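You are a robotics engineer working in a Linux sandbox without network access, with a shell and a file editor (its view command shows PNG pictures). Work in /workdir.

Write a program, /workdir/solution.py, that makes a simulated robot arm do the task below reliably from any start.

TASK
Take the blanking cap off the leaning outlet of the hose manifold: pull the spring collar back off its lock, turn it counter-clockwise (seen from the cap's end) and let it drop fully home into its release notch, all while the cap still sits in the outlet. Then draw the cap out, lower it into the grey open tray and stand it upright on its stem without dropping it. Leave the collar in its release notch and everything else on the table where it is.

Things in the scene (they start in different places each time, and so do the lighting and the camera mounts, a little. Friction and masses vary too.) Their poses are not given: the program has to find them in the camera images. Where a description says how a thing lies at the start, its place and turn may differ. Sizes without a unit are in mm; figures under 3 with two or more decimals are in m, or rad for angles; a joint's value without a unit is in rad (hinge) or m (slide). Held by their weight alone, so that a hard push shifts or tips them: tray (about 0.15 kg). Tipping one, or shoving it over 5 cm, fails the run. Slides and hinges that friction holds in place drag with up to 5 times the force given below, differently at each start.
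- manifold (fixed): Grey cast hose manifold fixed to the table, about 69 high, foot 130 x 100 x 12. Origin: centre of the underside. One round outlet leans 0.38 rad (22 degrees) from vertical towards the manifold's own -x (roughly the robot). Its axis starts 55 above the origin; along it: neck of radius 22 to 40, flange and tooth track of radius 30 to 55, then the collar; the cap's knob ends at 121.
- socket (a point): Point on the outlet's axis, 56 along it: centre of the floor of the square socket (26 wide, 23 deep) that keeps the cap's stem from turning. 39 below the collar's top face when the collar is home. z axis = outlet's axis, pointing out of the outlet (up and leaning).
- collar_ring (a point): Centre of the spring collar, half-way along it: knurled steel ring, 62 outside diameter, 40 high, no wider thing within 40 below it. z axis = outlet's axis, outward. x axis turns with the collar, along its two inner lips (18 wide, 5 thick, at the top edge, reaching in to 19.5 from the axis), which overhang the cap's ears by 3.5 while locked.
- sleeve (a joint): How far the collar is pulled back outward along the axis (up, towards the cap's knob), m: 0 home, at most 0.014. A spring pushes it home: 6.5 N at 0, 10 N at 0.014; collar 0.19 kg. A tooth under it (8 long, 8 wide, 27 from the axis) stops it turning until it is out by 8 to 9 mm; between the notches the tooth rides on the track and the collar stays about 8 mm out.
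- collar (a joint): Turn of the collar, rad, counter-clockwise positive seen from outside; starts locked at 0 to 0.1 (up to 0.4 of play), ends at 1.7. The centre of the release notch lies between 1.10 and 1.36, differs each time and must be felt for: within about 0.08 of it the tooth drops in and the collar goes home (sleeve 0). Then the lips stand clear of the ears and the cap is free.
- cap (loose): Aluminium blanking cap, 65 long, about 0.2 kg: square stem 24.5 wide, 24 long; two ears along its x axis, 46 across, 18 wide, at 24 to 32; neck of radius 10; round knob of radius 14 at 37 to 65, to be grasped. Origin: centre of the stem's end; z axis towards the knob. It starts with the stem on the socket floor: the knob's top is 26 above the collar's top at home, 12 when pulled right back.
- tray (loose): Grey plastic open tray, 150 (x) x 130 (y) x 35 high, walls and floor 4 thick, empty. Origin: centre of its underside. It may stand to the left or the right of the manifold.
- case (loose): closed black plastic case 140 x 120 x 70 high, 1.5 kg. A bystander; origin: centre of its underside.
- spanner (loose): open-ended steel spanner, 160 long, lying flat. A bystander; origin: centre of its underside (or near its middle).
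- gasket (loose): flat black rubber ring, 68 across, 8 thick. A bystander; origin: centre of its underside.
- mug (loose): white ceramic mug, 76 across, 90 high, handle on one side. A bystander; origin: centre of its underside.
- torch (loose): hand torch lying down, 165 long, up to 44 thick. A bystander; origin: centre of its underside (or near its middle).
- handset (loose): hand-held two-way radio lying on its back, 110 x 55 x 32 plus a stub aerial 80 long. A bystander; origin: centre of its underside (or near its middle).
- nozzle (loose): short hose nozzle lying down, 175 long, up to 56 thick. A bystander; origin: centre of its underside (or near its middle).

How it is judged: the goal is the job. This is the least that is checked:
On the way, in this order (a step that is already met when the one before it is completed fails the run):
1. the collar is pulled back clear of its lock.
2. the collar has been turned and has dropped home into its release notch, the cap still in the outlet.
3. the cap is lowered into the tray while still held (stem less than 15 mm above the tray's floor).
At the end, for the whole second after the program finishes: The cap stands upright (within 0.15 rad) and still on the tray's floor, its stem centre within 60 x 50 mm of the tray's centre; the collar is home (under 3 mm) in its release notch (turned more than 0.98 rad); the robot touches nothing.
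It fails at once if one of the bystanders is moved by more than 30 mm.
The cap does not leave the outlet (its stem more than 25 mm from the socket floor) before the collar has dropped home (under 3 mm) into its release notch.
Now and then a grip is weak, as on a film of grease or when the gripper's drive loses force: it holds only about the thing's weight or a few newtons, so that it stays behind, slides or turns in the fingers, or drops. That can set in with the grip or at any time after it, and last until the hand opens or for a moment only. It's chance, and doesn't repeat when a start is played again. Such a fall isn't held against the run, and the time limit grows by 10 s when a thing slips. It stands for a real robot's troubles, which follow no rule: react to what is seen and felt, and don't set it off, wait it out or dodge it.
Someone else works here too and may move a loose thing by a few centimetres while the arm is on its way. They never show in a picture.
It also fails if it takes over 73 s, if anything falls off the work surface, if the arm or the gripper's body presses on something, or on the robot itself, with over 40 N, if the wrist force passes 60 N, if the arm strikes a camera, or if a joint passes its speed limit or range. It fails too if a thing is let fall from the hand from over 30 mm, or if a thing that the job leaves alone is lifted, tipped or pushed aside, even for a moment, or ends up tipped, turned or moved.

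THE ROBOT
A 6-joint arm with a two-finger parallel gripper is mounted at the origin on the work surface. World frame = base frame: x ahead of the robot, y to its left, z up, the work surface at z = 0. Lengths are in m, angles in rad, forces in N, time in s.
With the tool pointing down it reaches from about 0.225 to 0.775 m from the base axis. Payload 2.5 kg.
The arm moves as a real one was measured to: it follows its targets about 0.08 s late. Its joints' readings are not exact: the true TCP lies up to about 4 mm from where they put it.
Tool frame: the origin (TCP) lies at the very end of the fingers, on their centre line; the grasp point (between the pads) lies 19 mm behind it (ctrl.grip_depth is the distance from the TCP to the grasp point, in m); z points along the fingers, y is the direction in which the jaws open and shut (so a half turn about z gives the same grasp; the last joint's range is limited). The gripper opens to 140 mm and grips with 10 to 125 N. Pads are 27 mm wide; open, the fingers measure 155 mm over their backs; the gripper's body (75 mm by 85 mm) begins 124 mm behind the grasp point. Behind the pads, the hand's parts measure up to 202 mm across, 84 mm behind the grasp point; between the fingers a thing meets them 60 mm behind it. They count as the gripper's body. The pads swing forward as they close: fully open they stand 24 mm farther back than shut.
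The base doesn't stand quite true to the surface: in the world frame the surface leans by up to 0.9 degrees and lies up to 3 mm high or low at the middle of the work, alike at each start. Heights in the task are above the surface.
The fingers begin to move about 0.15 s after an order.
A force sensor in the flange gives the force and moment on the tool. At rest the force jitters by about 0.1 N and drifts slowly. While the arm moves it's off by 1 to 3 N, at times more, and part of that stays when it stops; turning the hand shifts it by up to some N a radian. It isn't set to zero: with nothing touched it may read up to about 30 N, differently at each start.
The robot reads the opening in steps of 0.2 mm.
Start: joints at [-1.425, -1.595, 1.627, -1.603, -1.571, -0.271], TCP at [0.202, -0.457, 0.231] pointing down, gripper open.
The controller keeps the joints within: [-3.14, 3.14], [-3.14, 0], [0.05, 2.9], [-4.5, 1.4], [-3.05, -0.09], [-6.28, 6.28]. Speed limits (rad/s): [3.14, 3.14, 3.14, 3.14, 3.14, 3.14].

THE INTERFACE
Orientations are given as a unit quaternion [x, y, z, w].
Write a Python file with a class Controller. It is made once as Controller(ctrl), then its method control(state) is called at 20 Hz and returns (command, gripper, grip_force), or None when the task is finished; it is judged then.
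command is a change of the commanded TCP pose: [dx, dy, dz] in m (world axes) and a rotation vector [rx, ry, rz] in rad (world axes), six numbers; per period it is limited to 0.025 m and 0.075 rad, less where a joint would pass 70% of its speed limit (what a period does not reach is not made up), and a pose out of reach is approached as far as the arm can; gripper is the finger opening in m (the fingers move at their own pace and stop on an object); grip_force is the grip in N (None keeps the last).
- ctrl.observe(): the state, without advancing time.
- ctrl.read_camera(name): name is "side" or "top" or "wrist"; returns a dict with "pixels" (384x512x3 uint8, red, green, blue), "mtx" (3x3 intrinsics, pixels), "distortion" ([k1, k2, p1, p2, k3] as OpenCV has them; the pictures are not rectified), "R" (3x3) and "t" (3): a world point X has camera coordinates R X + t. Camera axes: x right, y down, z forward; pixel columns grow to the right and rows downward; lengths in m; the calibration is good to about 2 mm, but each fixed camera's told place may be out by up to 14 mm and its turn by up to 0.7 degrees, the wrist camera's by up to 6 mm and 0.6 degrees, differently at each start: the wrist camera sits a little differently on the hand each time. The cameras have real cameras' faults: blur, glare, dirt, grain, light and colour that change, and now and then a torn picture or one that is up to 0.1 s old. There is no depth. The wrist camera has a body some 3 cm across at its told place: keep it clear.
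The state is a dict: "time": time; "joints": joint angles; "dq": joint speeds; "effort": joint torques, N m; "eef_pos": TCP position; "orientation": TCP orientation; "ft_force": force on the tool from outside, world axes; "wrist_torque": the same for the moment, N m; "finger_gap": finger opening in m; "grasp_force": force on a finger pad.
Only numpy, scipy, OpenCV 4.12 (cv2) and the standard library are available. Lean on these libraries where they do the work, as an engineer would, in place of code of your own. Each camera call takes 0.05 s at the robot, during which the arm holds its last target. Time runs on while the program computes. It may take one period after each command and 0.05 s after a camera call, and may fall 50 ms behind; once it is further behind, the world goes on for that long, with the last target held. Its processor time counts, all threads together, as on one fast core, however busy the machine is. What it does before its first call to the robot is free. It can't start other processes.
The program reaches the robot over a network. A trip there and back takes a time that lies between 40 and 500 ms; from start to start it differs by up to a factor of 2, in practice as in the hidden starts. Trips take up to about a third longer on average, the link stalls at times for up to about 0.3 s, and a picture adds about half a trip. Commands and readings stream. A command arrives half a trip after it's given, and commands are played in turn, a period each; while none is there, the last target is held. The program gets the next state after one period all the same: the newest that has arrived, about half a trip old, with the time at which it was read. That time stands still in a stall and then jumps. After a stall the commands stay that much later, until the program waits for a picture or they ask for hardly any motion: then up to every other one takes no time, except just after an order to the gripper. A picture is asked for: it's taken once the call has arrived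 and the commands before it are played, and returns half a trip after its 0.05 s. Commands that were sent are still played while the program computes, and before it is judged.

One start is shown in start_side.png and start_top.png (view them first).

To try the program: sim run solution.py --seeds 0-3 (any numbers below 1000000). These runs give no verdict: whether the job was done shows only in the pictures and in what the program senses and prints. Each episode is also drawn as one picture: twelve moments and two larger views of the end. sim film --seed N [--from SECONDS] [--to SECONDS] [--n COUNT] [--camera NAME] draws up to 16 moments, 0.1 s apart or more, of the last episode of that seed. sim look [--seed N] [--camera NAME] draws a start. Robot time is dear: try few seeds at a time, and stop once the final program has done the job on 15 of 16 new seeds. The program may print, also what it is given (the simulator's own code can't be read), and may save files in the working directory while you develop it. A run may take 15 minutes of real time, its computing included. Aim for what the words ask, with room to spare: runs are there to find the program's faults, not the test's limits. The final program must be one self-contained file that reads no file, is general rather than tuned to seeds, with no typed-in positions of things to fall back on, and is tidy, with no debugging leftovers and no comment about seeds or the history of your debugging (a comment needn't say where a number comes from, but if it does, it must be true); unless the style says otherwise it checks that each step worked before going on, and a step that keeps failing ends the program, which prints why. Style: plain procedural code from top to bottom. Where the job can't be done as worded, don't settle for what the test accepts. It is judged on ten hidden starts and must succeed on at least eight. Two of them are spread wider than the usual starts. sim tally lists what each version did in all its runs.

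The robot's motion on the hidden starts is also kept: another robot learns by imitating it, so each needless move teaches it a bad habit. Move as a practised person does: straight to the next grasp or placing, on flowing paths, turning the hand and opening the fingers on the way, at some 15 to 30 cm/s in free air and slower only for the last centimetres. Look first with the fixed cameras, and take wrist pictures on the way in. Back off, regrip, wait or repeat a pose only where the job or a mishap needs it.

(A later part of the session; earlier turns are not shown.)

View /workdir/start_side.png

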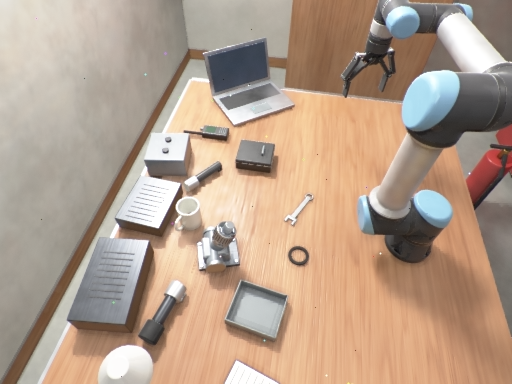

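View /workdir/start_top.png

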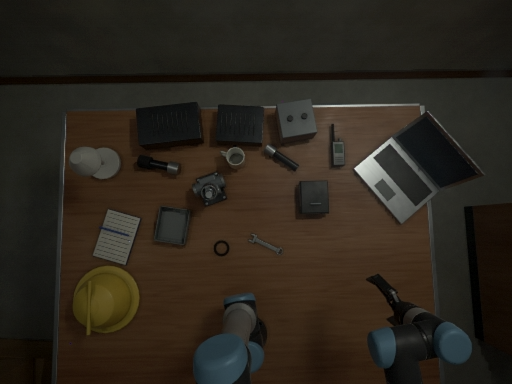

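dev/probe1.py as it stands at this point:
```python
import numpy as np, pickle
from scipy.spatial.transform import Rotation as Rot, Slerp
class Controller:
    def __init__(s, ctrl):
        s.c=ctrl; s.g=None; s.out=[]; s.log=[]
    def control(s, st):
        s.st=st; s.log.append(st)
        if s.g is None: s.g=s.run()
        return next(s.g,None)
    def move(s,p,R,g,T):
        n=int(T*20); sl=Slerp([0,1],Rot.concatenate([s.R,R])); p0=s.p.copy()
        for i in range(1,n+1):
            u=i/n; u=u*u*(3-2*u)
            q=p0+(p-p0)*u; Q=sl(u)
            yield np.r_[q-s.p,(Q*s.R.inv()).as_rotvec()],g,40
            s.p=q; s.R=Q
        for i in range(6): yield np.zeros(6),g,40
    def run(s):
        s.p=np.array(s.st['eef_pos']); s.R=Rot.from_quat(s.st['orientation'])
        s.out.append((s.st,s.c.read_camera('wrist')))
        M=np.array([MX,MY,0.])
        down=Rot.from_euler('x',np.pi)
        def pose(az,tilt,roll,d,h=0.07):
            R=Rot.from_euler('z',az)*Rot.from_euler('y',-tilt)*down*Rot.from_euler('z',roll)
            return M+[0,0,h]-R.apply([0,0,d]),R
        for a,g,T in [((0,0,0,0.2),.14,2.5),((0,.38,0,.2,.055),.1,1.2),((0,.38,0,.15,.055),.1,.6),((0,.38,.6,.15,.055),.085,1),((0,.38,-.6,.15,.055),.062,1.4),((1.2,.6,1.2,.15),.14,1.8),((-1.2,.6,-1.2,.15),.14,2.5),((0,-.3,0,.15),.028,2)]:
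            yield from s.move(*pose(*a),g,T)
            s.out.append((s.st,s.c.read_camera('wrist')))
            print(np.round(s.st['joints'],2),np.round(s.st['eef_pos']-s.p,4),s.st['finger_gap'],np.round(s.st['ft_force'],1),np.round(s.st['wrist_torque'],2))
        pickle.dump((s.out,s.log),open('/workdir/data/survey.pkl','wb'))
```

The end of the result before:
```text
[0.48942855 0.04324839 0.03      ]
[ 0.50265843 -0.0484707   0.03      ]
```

```bash
cd /workdir; sed -i 's/MX,MY/0.503,-0.048/' dev/probe1.py; sim run dev/probe1.py --seeds 3; python3 -c "
import cv2,numpy as np,pickle
o,l=pickle.load(open('data/survey.pkl','rb'))
ims=[c['pixels'][:,:,::-1] for s,c in o]
cv2.imwrite('dev/m.png',np.vstack([np.hstack(ims[k:k+3]) for k in range(0,9,3)]))
"
```

View /workdir/dev/m.png

```text
seed 3: ran (17.73 s)
  peaks (forces smoothed over 0.04 s; joint_speed as a share of its limit): {'wrist_N': 0.78, 'joint_speed': 0.4}; upsets: ['tray was moved 25 mm at 10.2 s']
  printed:
    [-0.36 -1.58  1.51 -1.5  -1.57 -0.36] [-0.  0. -0.] 0.14 [ 5.9 -0.6 -0.1] [-0.01 -0.07  0.01]
    [-0.61 -2.1   2.1  -1.89 -1.36 -0.58] [-0.     -0.      0.0001] 0.1 [ 6.1 -0.2  0.7] [0.   0.65 0.01]
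    [-0.58 -2.03  2.19 -2.05 -1.37 -0.54] [-0.  0. -0.] 0.1 [ 6.7 -0.1  0.3] [-0.01  0.65  0.01]
    [-0.58 -2.03  2.19 -2.05 -1.37  0.06] [-0.  0. -0.] 0.08496000000000001 [6.9 0.3 0.9] [-0.01  0.62  0.05]
    [-0.58 -2.03  2.19 -2.05 -1.37 -1.14] [-0.     -0.      0.0001] 0.06192 [ 5.5 -0.1 -0.5] [-0.01  0.68 -0.02]
    [-0.92 -1.55  1.74 -1.42 -1.07 -1.01] [-0. -0. -0.] 0.14 [ 6.3 -0.   1.2] [-1.    0.31 -0.02]
    [ 0.19 -1.66  1.97 -2.01 -2.16  0.15] [-0.  0.  0.] 0.14 [ 6.6 -0.4 -0.7] [1.   0.35 0.04]
    [-0.28 -1.21  1.19 -1.26 -1.65 -0.27] [-0. -0. -0.] 0.028 [6.  0.3 0.4] [-0.   -0.66  0.02]
seed 3 drawn, picture: /workdir/pics/film_19_3.png
1 run
```

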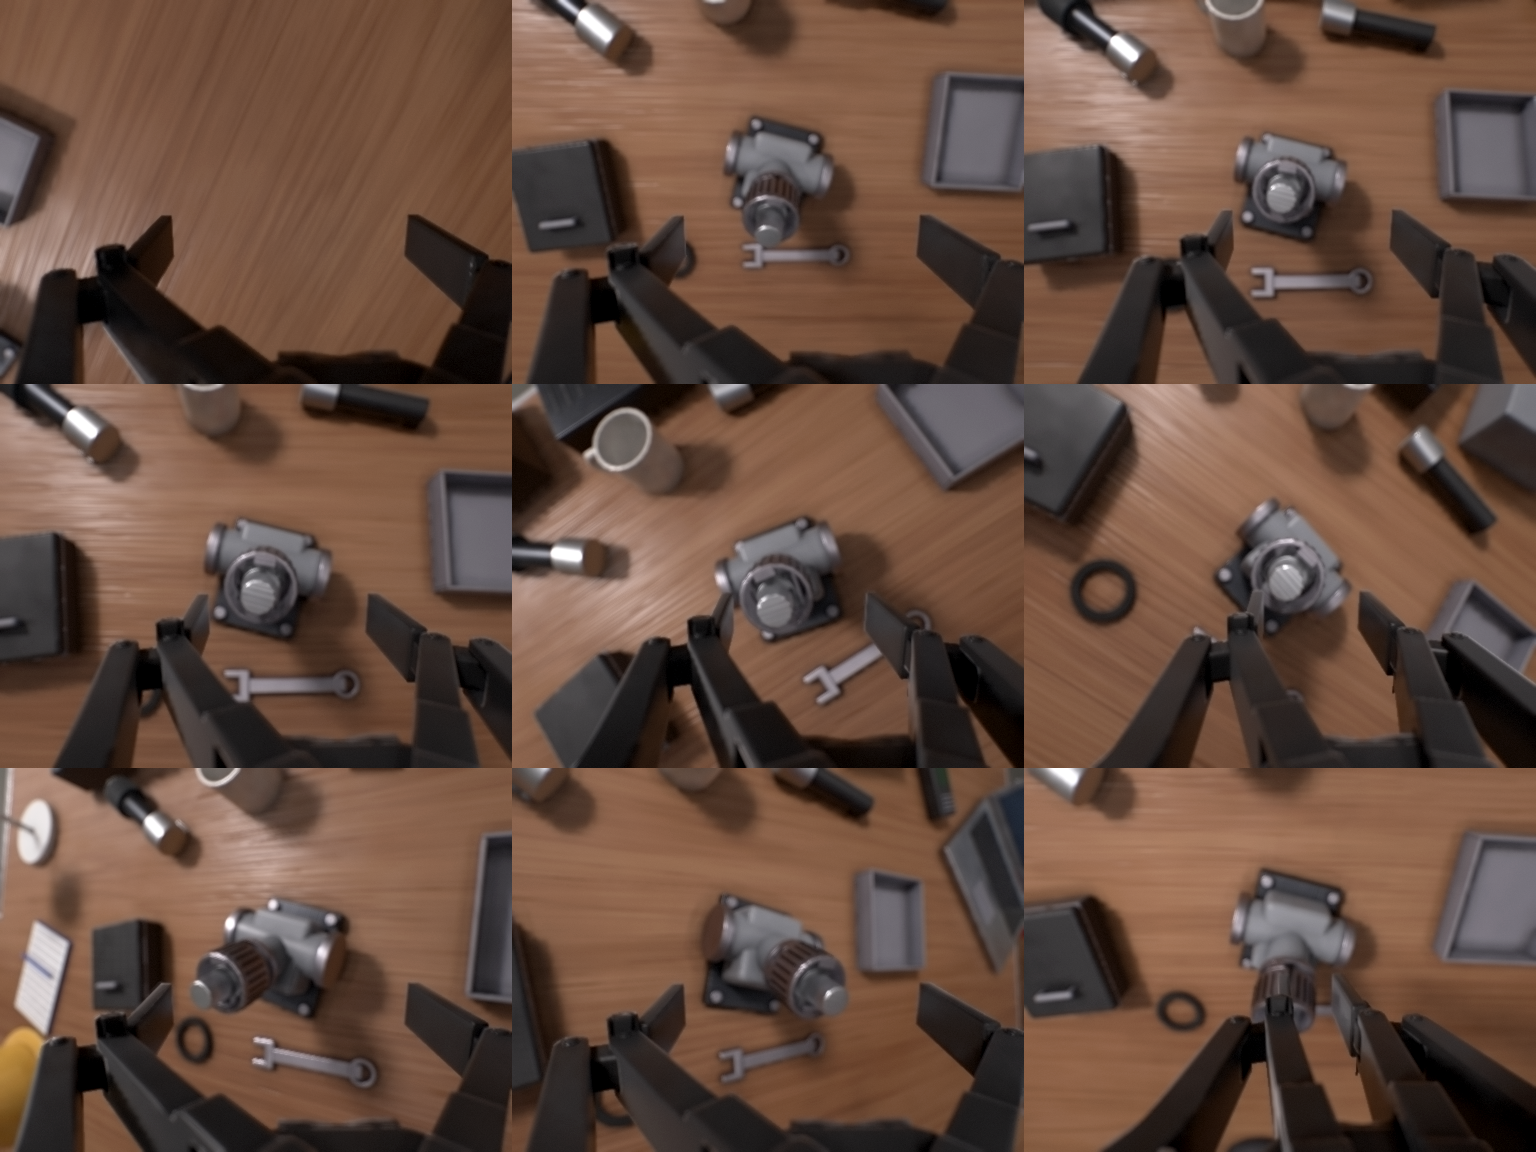

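```bash
cd /workdir; python3 -c "
import cv2,numpy as np,pickle
o,l=pickle.load(open('data/survey.pkl','rb'))
cs=[(265,180),(265,190),(265,195),(265,195),(260,180),(270,185),(262,185),(265,175)]
ims=[cv2.resize(cv2.convertScaleAbs(c['pixels'][v-80:v+80,u-80:u+80,::-1],alpha=1.4),None,fx=4,fy=4,interpolation=cv2.INTER_CUBIC) for (s,c),(u,v) in zip(o[1:],cs)]
ims.append(ims[0]*0)
cv2.imwrite('dev/m.png',np.vstack([np.hstack(ims[k:k+3]) for k in range(0,9,3)]))
from scipy.spatial.transform import Rotation as Rot
for s,c in o:
  T=Rot.from_quat(s['orientation']).as_matrix();R=np.array(c['R']);C=-R.T@c['t']
  print(np.round(T.T@(C-s['eef_pos']),4),np.round(Rot.from_matrix(R@T).as_rotvec(),4))
"
```

View /workdir/dev/m.png

```text
[ 0.0679 -0.0199 -0.2232] [ 0.1634  0.1632 -1.5647]
[ 0.0679 -0.0199 -0.2232] [ 0.1634  0.1632 -1.5647]
[ 0.068  -0.0199 -0.2232] [ 0.1634  0.1633 -1.5646]
[ 0.068  -0.0199 -0.2232] [ 0.1634  0.1631 -1.5647]
[ 0.068  -0.0199 -0.2233] [ 0.1634  0.1631 -1.5646]
[ 0.0679 -0.0199 -0.2232] [ 0.1633  0.1633 -1.5647]
[ 0.068  -0.0199 -0.2233] [ 0.1634  0.1632 -1.5646]
[ 0.0679 -0.0199 -0.2232] [ 0.1634  0.1632 -1.5647]
[ 0.0679 -0.0199 -0.2233] [ 0.1634  0.1631 -1.5647]
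```

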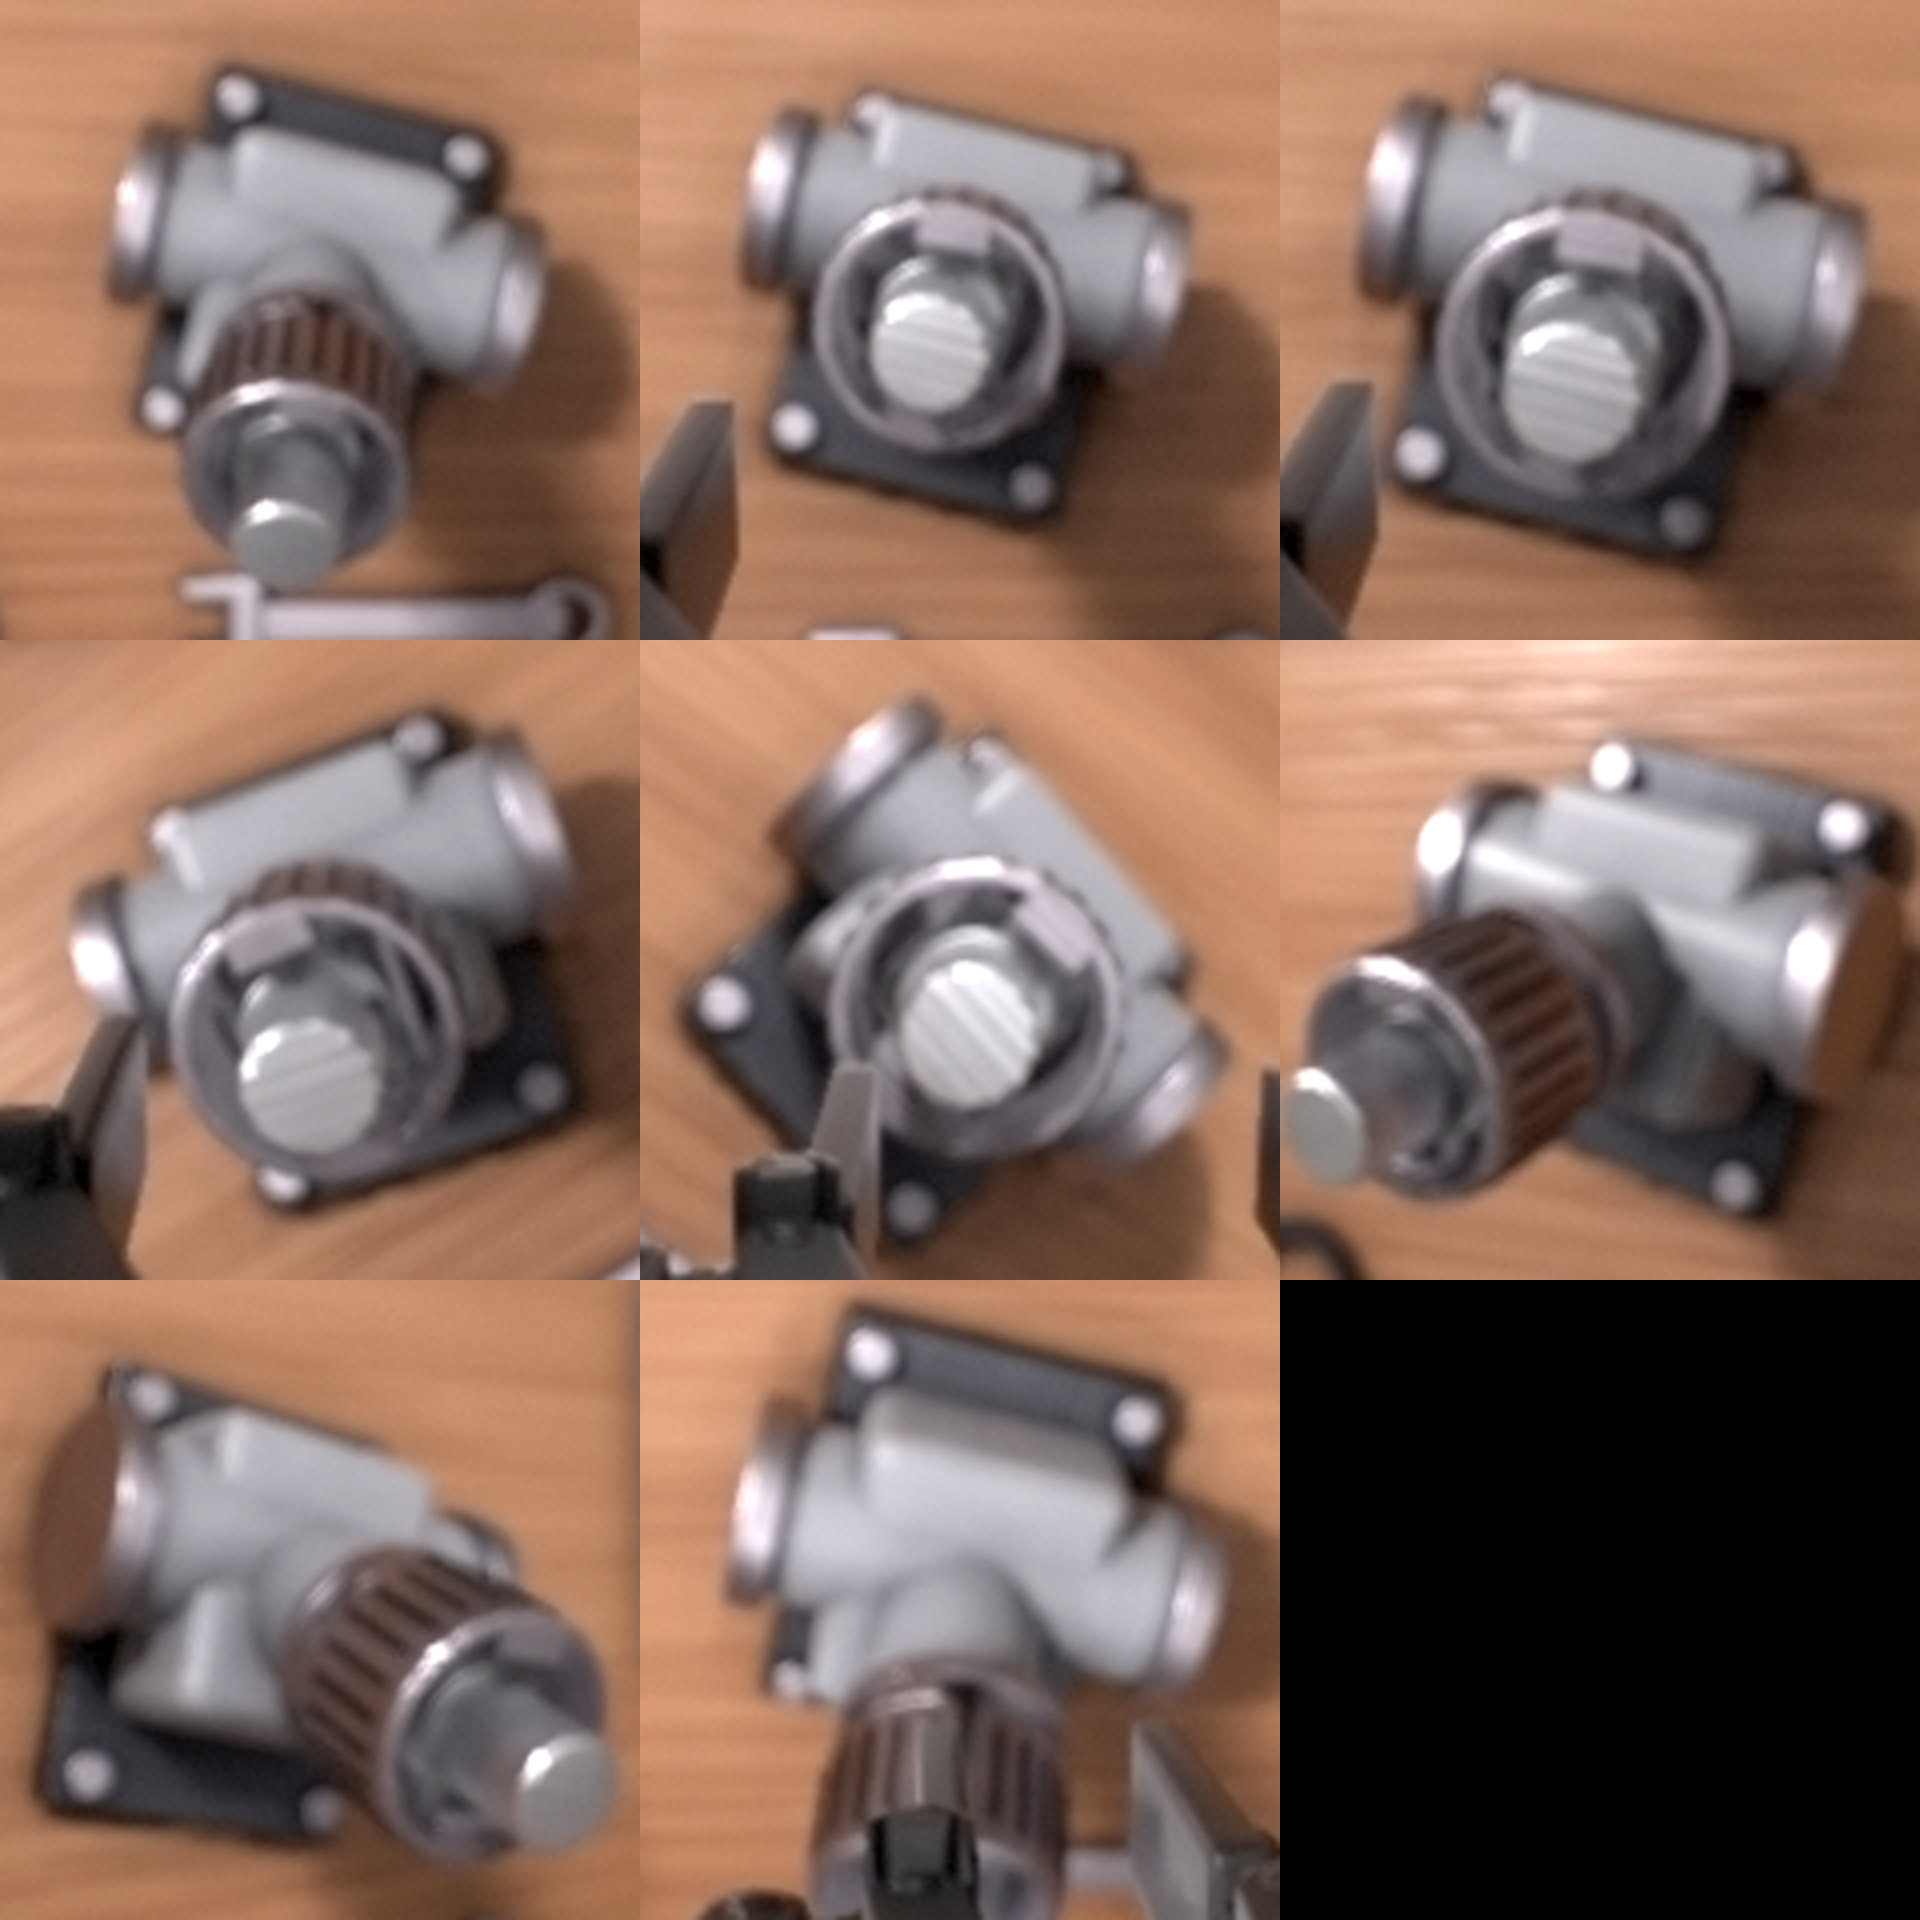

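```bash
cd /workdir; cat > dev/ba.py <<'E'
import cv2,numpy as np,pickle
from scipy.spatial.transform import Rotation as Rot
from scipy.optimize import least_squares
np.set_printoptions(precision=4,suppress=True)
o,l=pickle.load(open('data/survey.pkl','rb'))
cs=[(265,180),(265,190),(265,195),(265,195),(260,180),(270,185),(262,185),(265,175)]
obs=[dict(A=(237,97),B=(466,158),C=(162,410),K=(285,545),O=(297,475)),
dict(C=(155,428),D=(390,487),K=(290,355),O=(300,322)),
dict(C=(140,453),D=(404,522),K=(291,397),O=(305,352)),
dict(B=(420,98),C=(285,542),D=(541,450),K=(310,445),O=(318,404)),
dict(C=(83,362),D=(272,568),K=(328,392),O=(337,367)),
dict(A=(333,127),B=(562,185),D=(455,547),K=(45,485)),
dict(A=(148,115),C=(90,495),D=(322,530),K=(562,512)),
dict(A=(232,75),B=(497,140),C=(153,400))]
ax=np.array([-np.sin(.38),0,np.cos(.38)])
def cam(c,p):
    R=Rot.from_rotvec(p[7:10]).as_matrix()
    return R@c['R'],R@c['t']+p[10:13]
def proj(c,p,X):
    R,t=cam(c,p); X=Rot.from_rotvec([p[13],p[14],0]).apply(Rot.from_euler('z',p[3]).apply(X))+p[:3]
    return cv2.projectPoints(X.reshape(-1,3),cv2.Rodrigues(R)[0],t,np.array(c['mtx']),np.array(c['distortion']))[0][:,0]
def res(p):
    bx,by,bz=p[4:7]
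    P=dict(A=[bx,by,bz],B=[bx,-by,bz],C=[-bx,by,bz],D=[-bx,-by,bz],K=[0,0,.055]+ax*.121,O=[0,0,.055]+ax*.095)
    r=[]
    for (s,c),(u,v),ob in zip(o[1:],cs,obs):
        for k,q in ob.items():
            r+=list(proj(c,p,np.array(P[k]))[0]-(np.array(q)/4-.375+[u-80,v-80]))
    return np.r_[r,p[7:10]/.02,p[10:13]/.01,p[13:15]/.02]
if __name__=='__main__':
    f=least_squares(res,[.5,-.05,0,-.2,.053,.038,.016,0,0,0,0,0,0,0,0],x_scale=.01)
    print(f.x,np.std(f.fun)); print(np.sqrt(np.diag(np.linalg.inv(f.jac.T@f.jac)))*np.std(f.fun)); np.save('data/ba.npy',f.x)
E
python3 dev/ba.py
cat > dev/ov.py <<'E'
import sys; sys.path.insert(0,'dev')
from ba import *
p=np.load('data/ba.npy')
def circ(c,a,r):
    a=np.array(a,float);u=np.cross(a,[.1,.2,.9]);u/=np.linalg.norm(u);v=np.cross(a,u);t=np.linspace(0,2*np.pi,40)[:,None]
    return np.array(c)+r*(np.cos(t)*u+np.sin(t)*v)
def rect(x0,x1,y,z): return np.array([[x0,y,z],[x1,y,z],[x1,-y,z],[x0,-y,z],[x0,y,z]])
O=np.array([0,0,55.])
exec(open('dev/geo.txt').read())
ims=[]
for (s,c),(u,v) in zip(o[1:],cs):
    im=cv2.resize(cv2.convertScaleAbs(c['pixels'][v-80:v+80,u-80:u+80,::-1],alpha=1.4),None,fx=4,fy=4,interpolation=cv2.INTER_CUBIC)
    for l,col in L:
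        q=(proj(c,p,l/1000)-[u-80,v-80]+.375)*4
        cv2.polylines(im,[np.int32(q*16)],False,col,1,cv2.LINE_AA,4)
    ims.append(im)
ims=[ims[i] for i in (0,2,3,5,6,7)]
cv2.imwrite('dev/m.png',np.vstack([np.hstack(ims[k:k+3]) for k in range(0,6,3)]))
E
cat > dev/geo.txt <<'E'
G=(0,255,0);Y=(0,255,255);B=(255,0,0)
L=[(rect(-65,65,50,12),G),(rect(-42,42,36,55),B)]
for y in (-68,-58,58,68): L.append((circ([12,y,40],[0,1,0],29),Y))
for h,r in ((55,31),(95,31),(121,14)): L.append((circ(O+ax*h,ax,r),G))
E
python3 dev/ov.py
```

View /workdir/dev/m.png

```text
[ 0.501  -0.0376 -0.0034 -0.2287  0.0555  0.0403  0.0188 -0.0031 -0.0081
  0.0165  0.0038  0.0002 -0.0003  0.0061  0.0084] 0.575046413290401
[0.0005 0.0005 0.0012 0.0053 0.0006 0.0005 0.0018 0.0031 0.0028 0.0043
 0.001  0.001  0.0043 0.003  0.0034]
```

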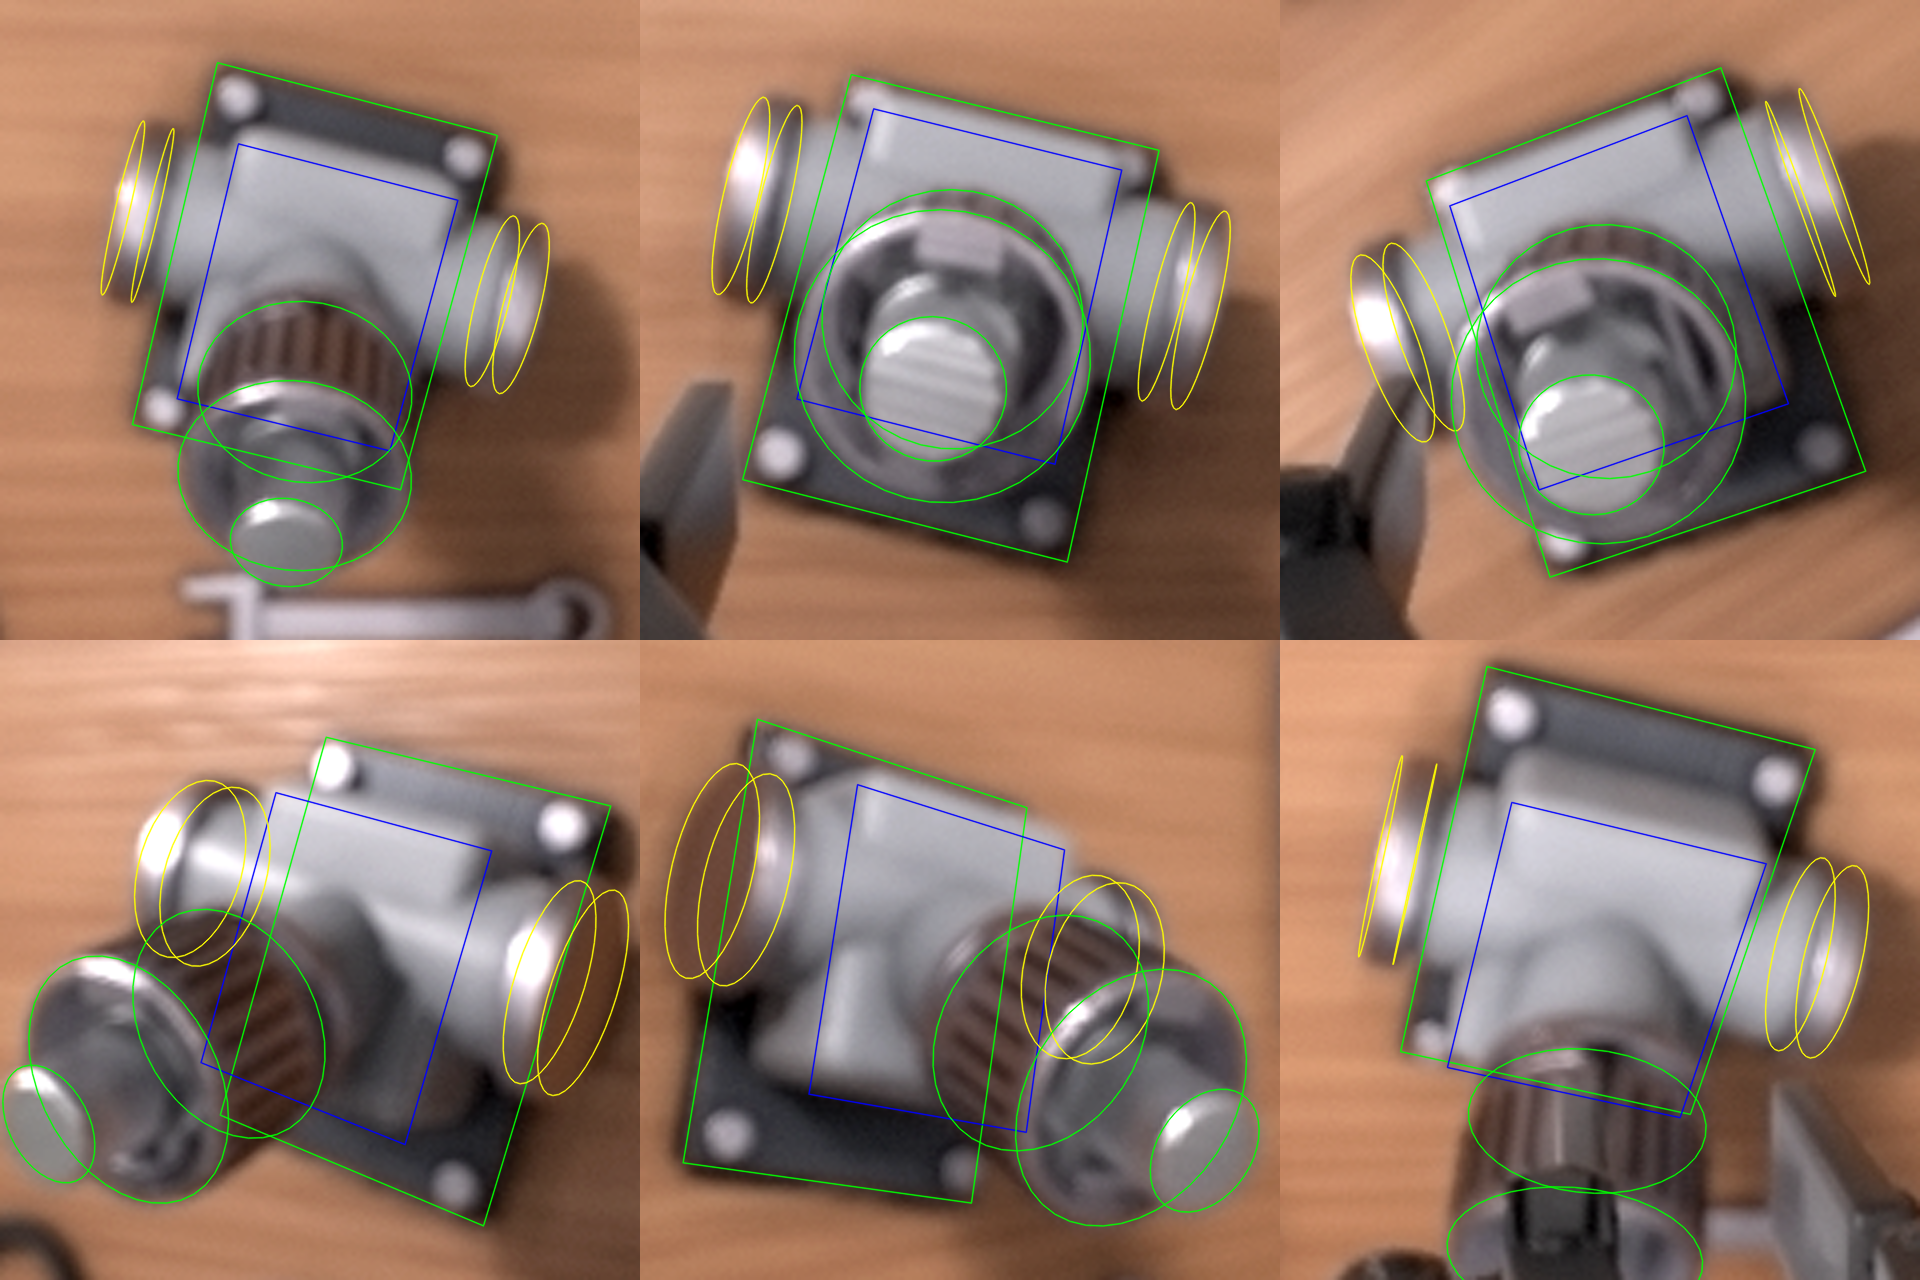

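```bash
cd /workdir; cat > dev/ov2.py <<'E'
import sys; sys.path.insert(0,'dev')
from ba import *
p=np.load('data/ba.npy')
ims=[]
for i,back in ((0,24),(2,11),(5,4),(8,.7)):
    s,c=o[i];T=Rot.from_quat(s['orientation']).as_matrix();R,t=cam(c,p)
    im=cv2.resize((255*(c['pixels'][190:330,80:512,::-1]/255.)**.6).astype(np.uint8),None,fx=4,fy=4,interpolation=cv2.INTER_CUBIC)
    g=s['finger_gap']*500
    for sg in (1,-1):
      for y in (g,g+7.5):
        X=np.array([[13.5,sg*y,-back-60],[13.5,sg*y,-back],[-13.5,sg*y,-back],[-13.5,sg*y,-back-60]])/1000@T.T+s['eef_pos']
        q=cv2.projectPoints(X,cv2.Rodrigues(R)[0],t,np.array(c['mtx']),np.array(c['distortion']))[0][:,0]
        cv2.polylines(im,[np.int32((q-[80,190]+.375)*64)],False,(0,255,0),1,cv2.LINE_AA,4)
    ims.append(im)
cv2.imwrite('dev/m.png',np.vstack(ims))
E
python3 dev/ov2.py
```

View /workdir/dev/m.png

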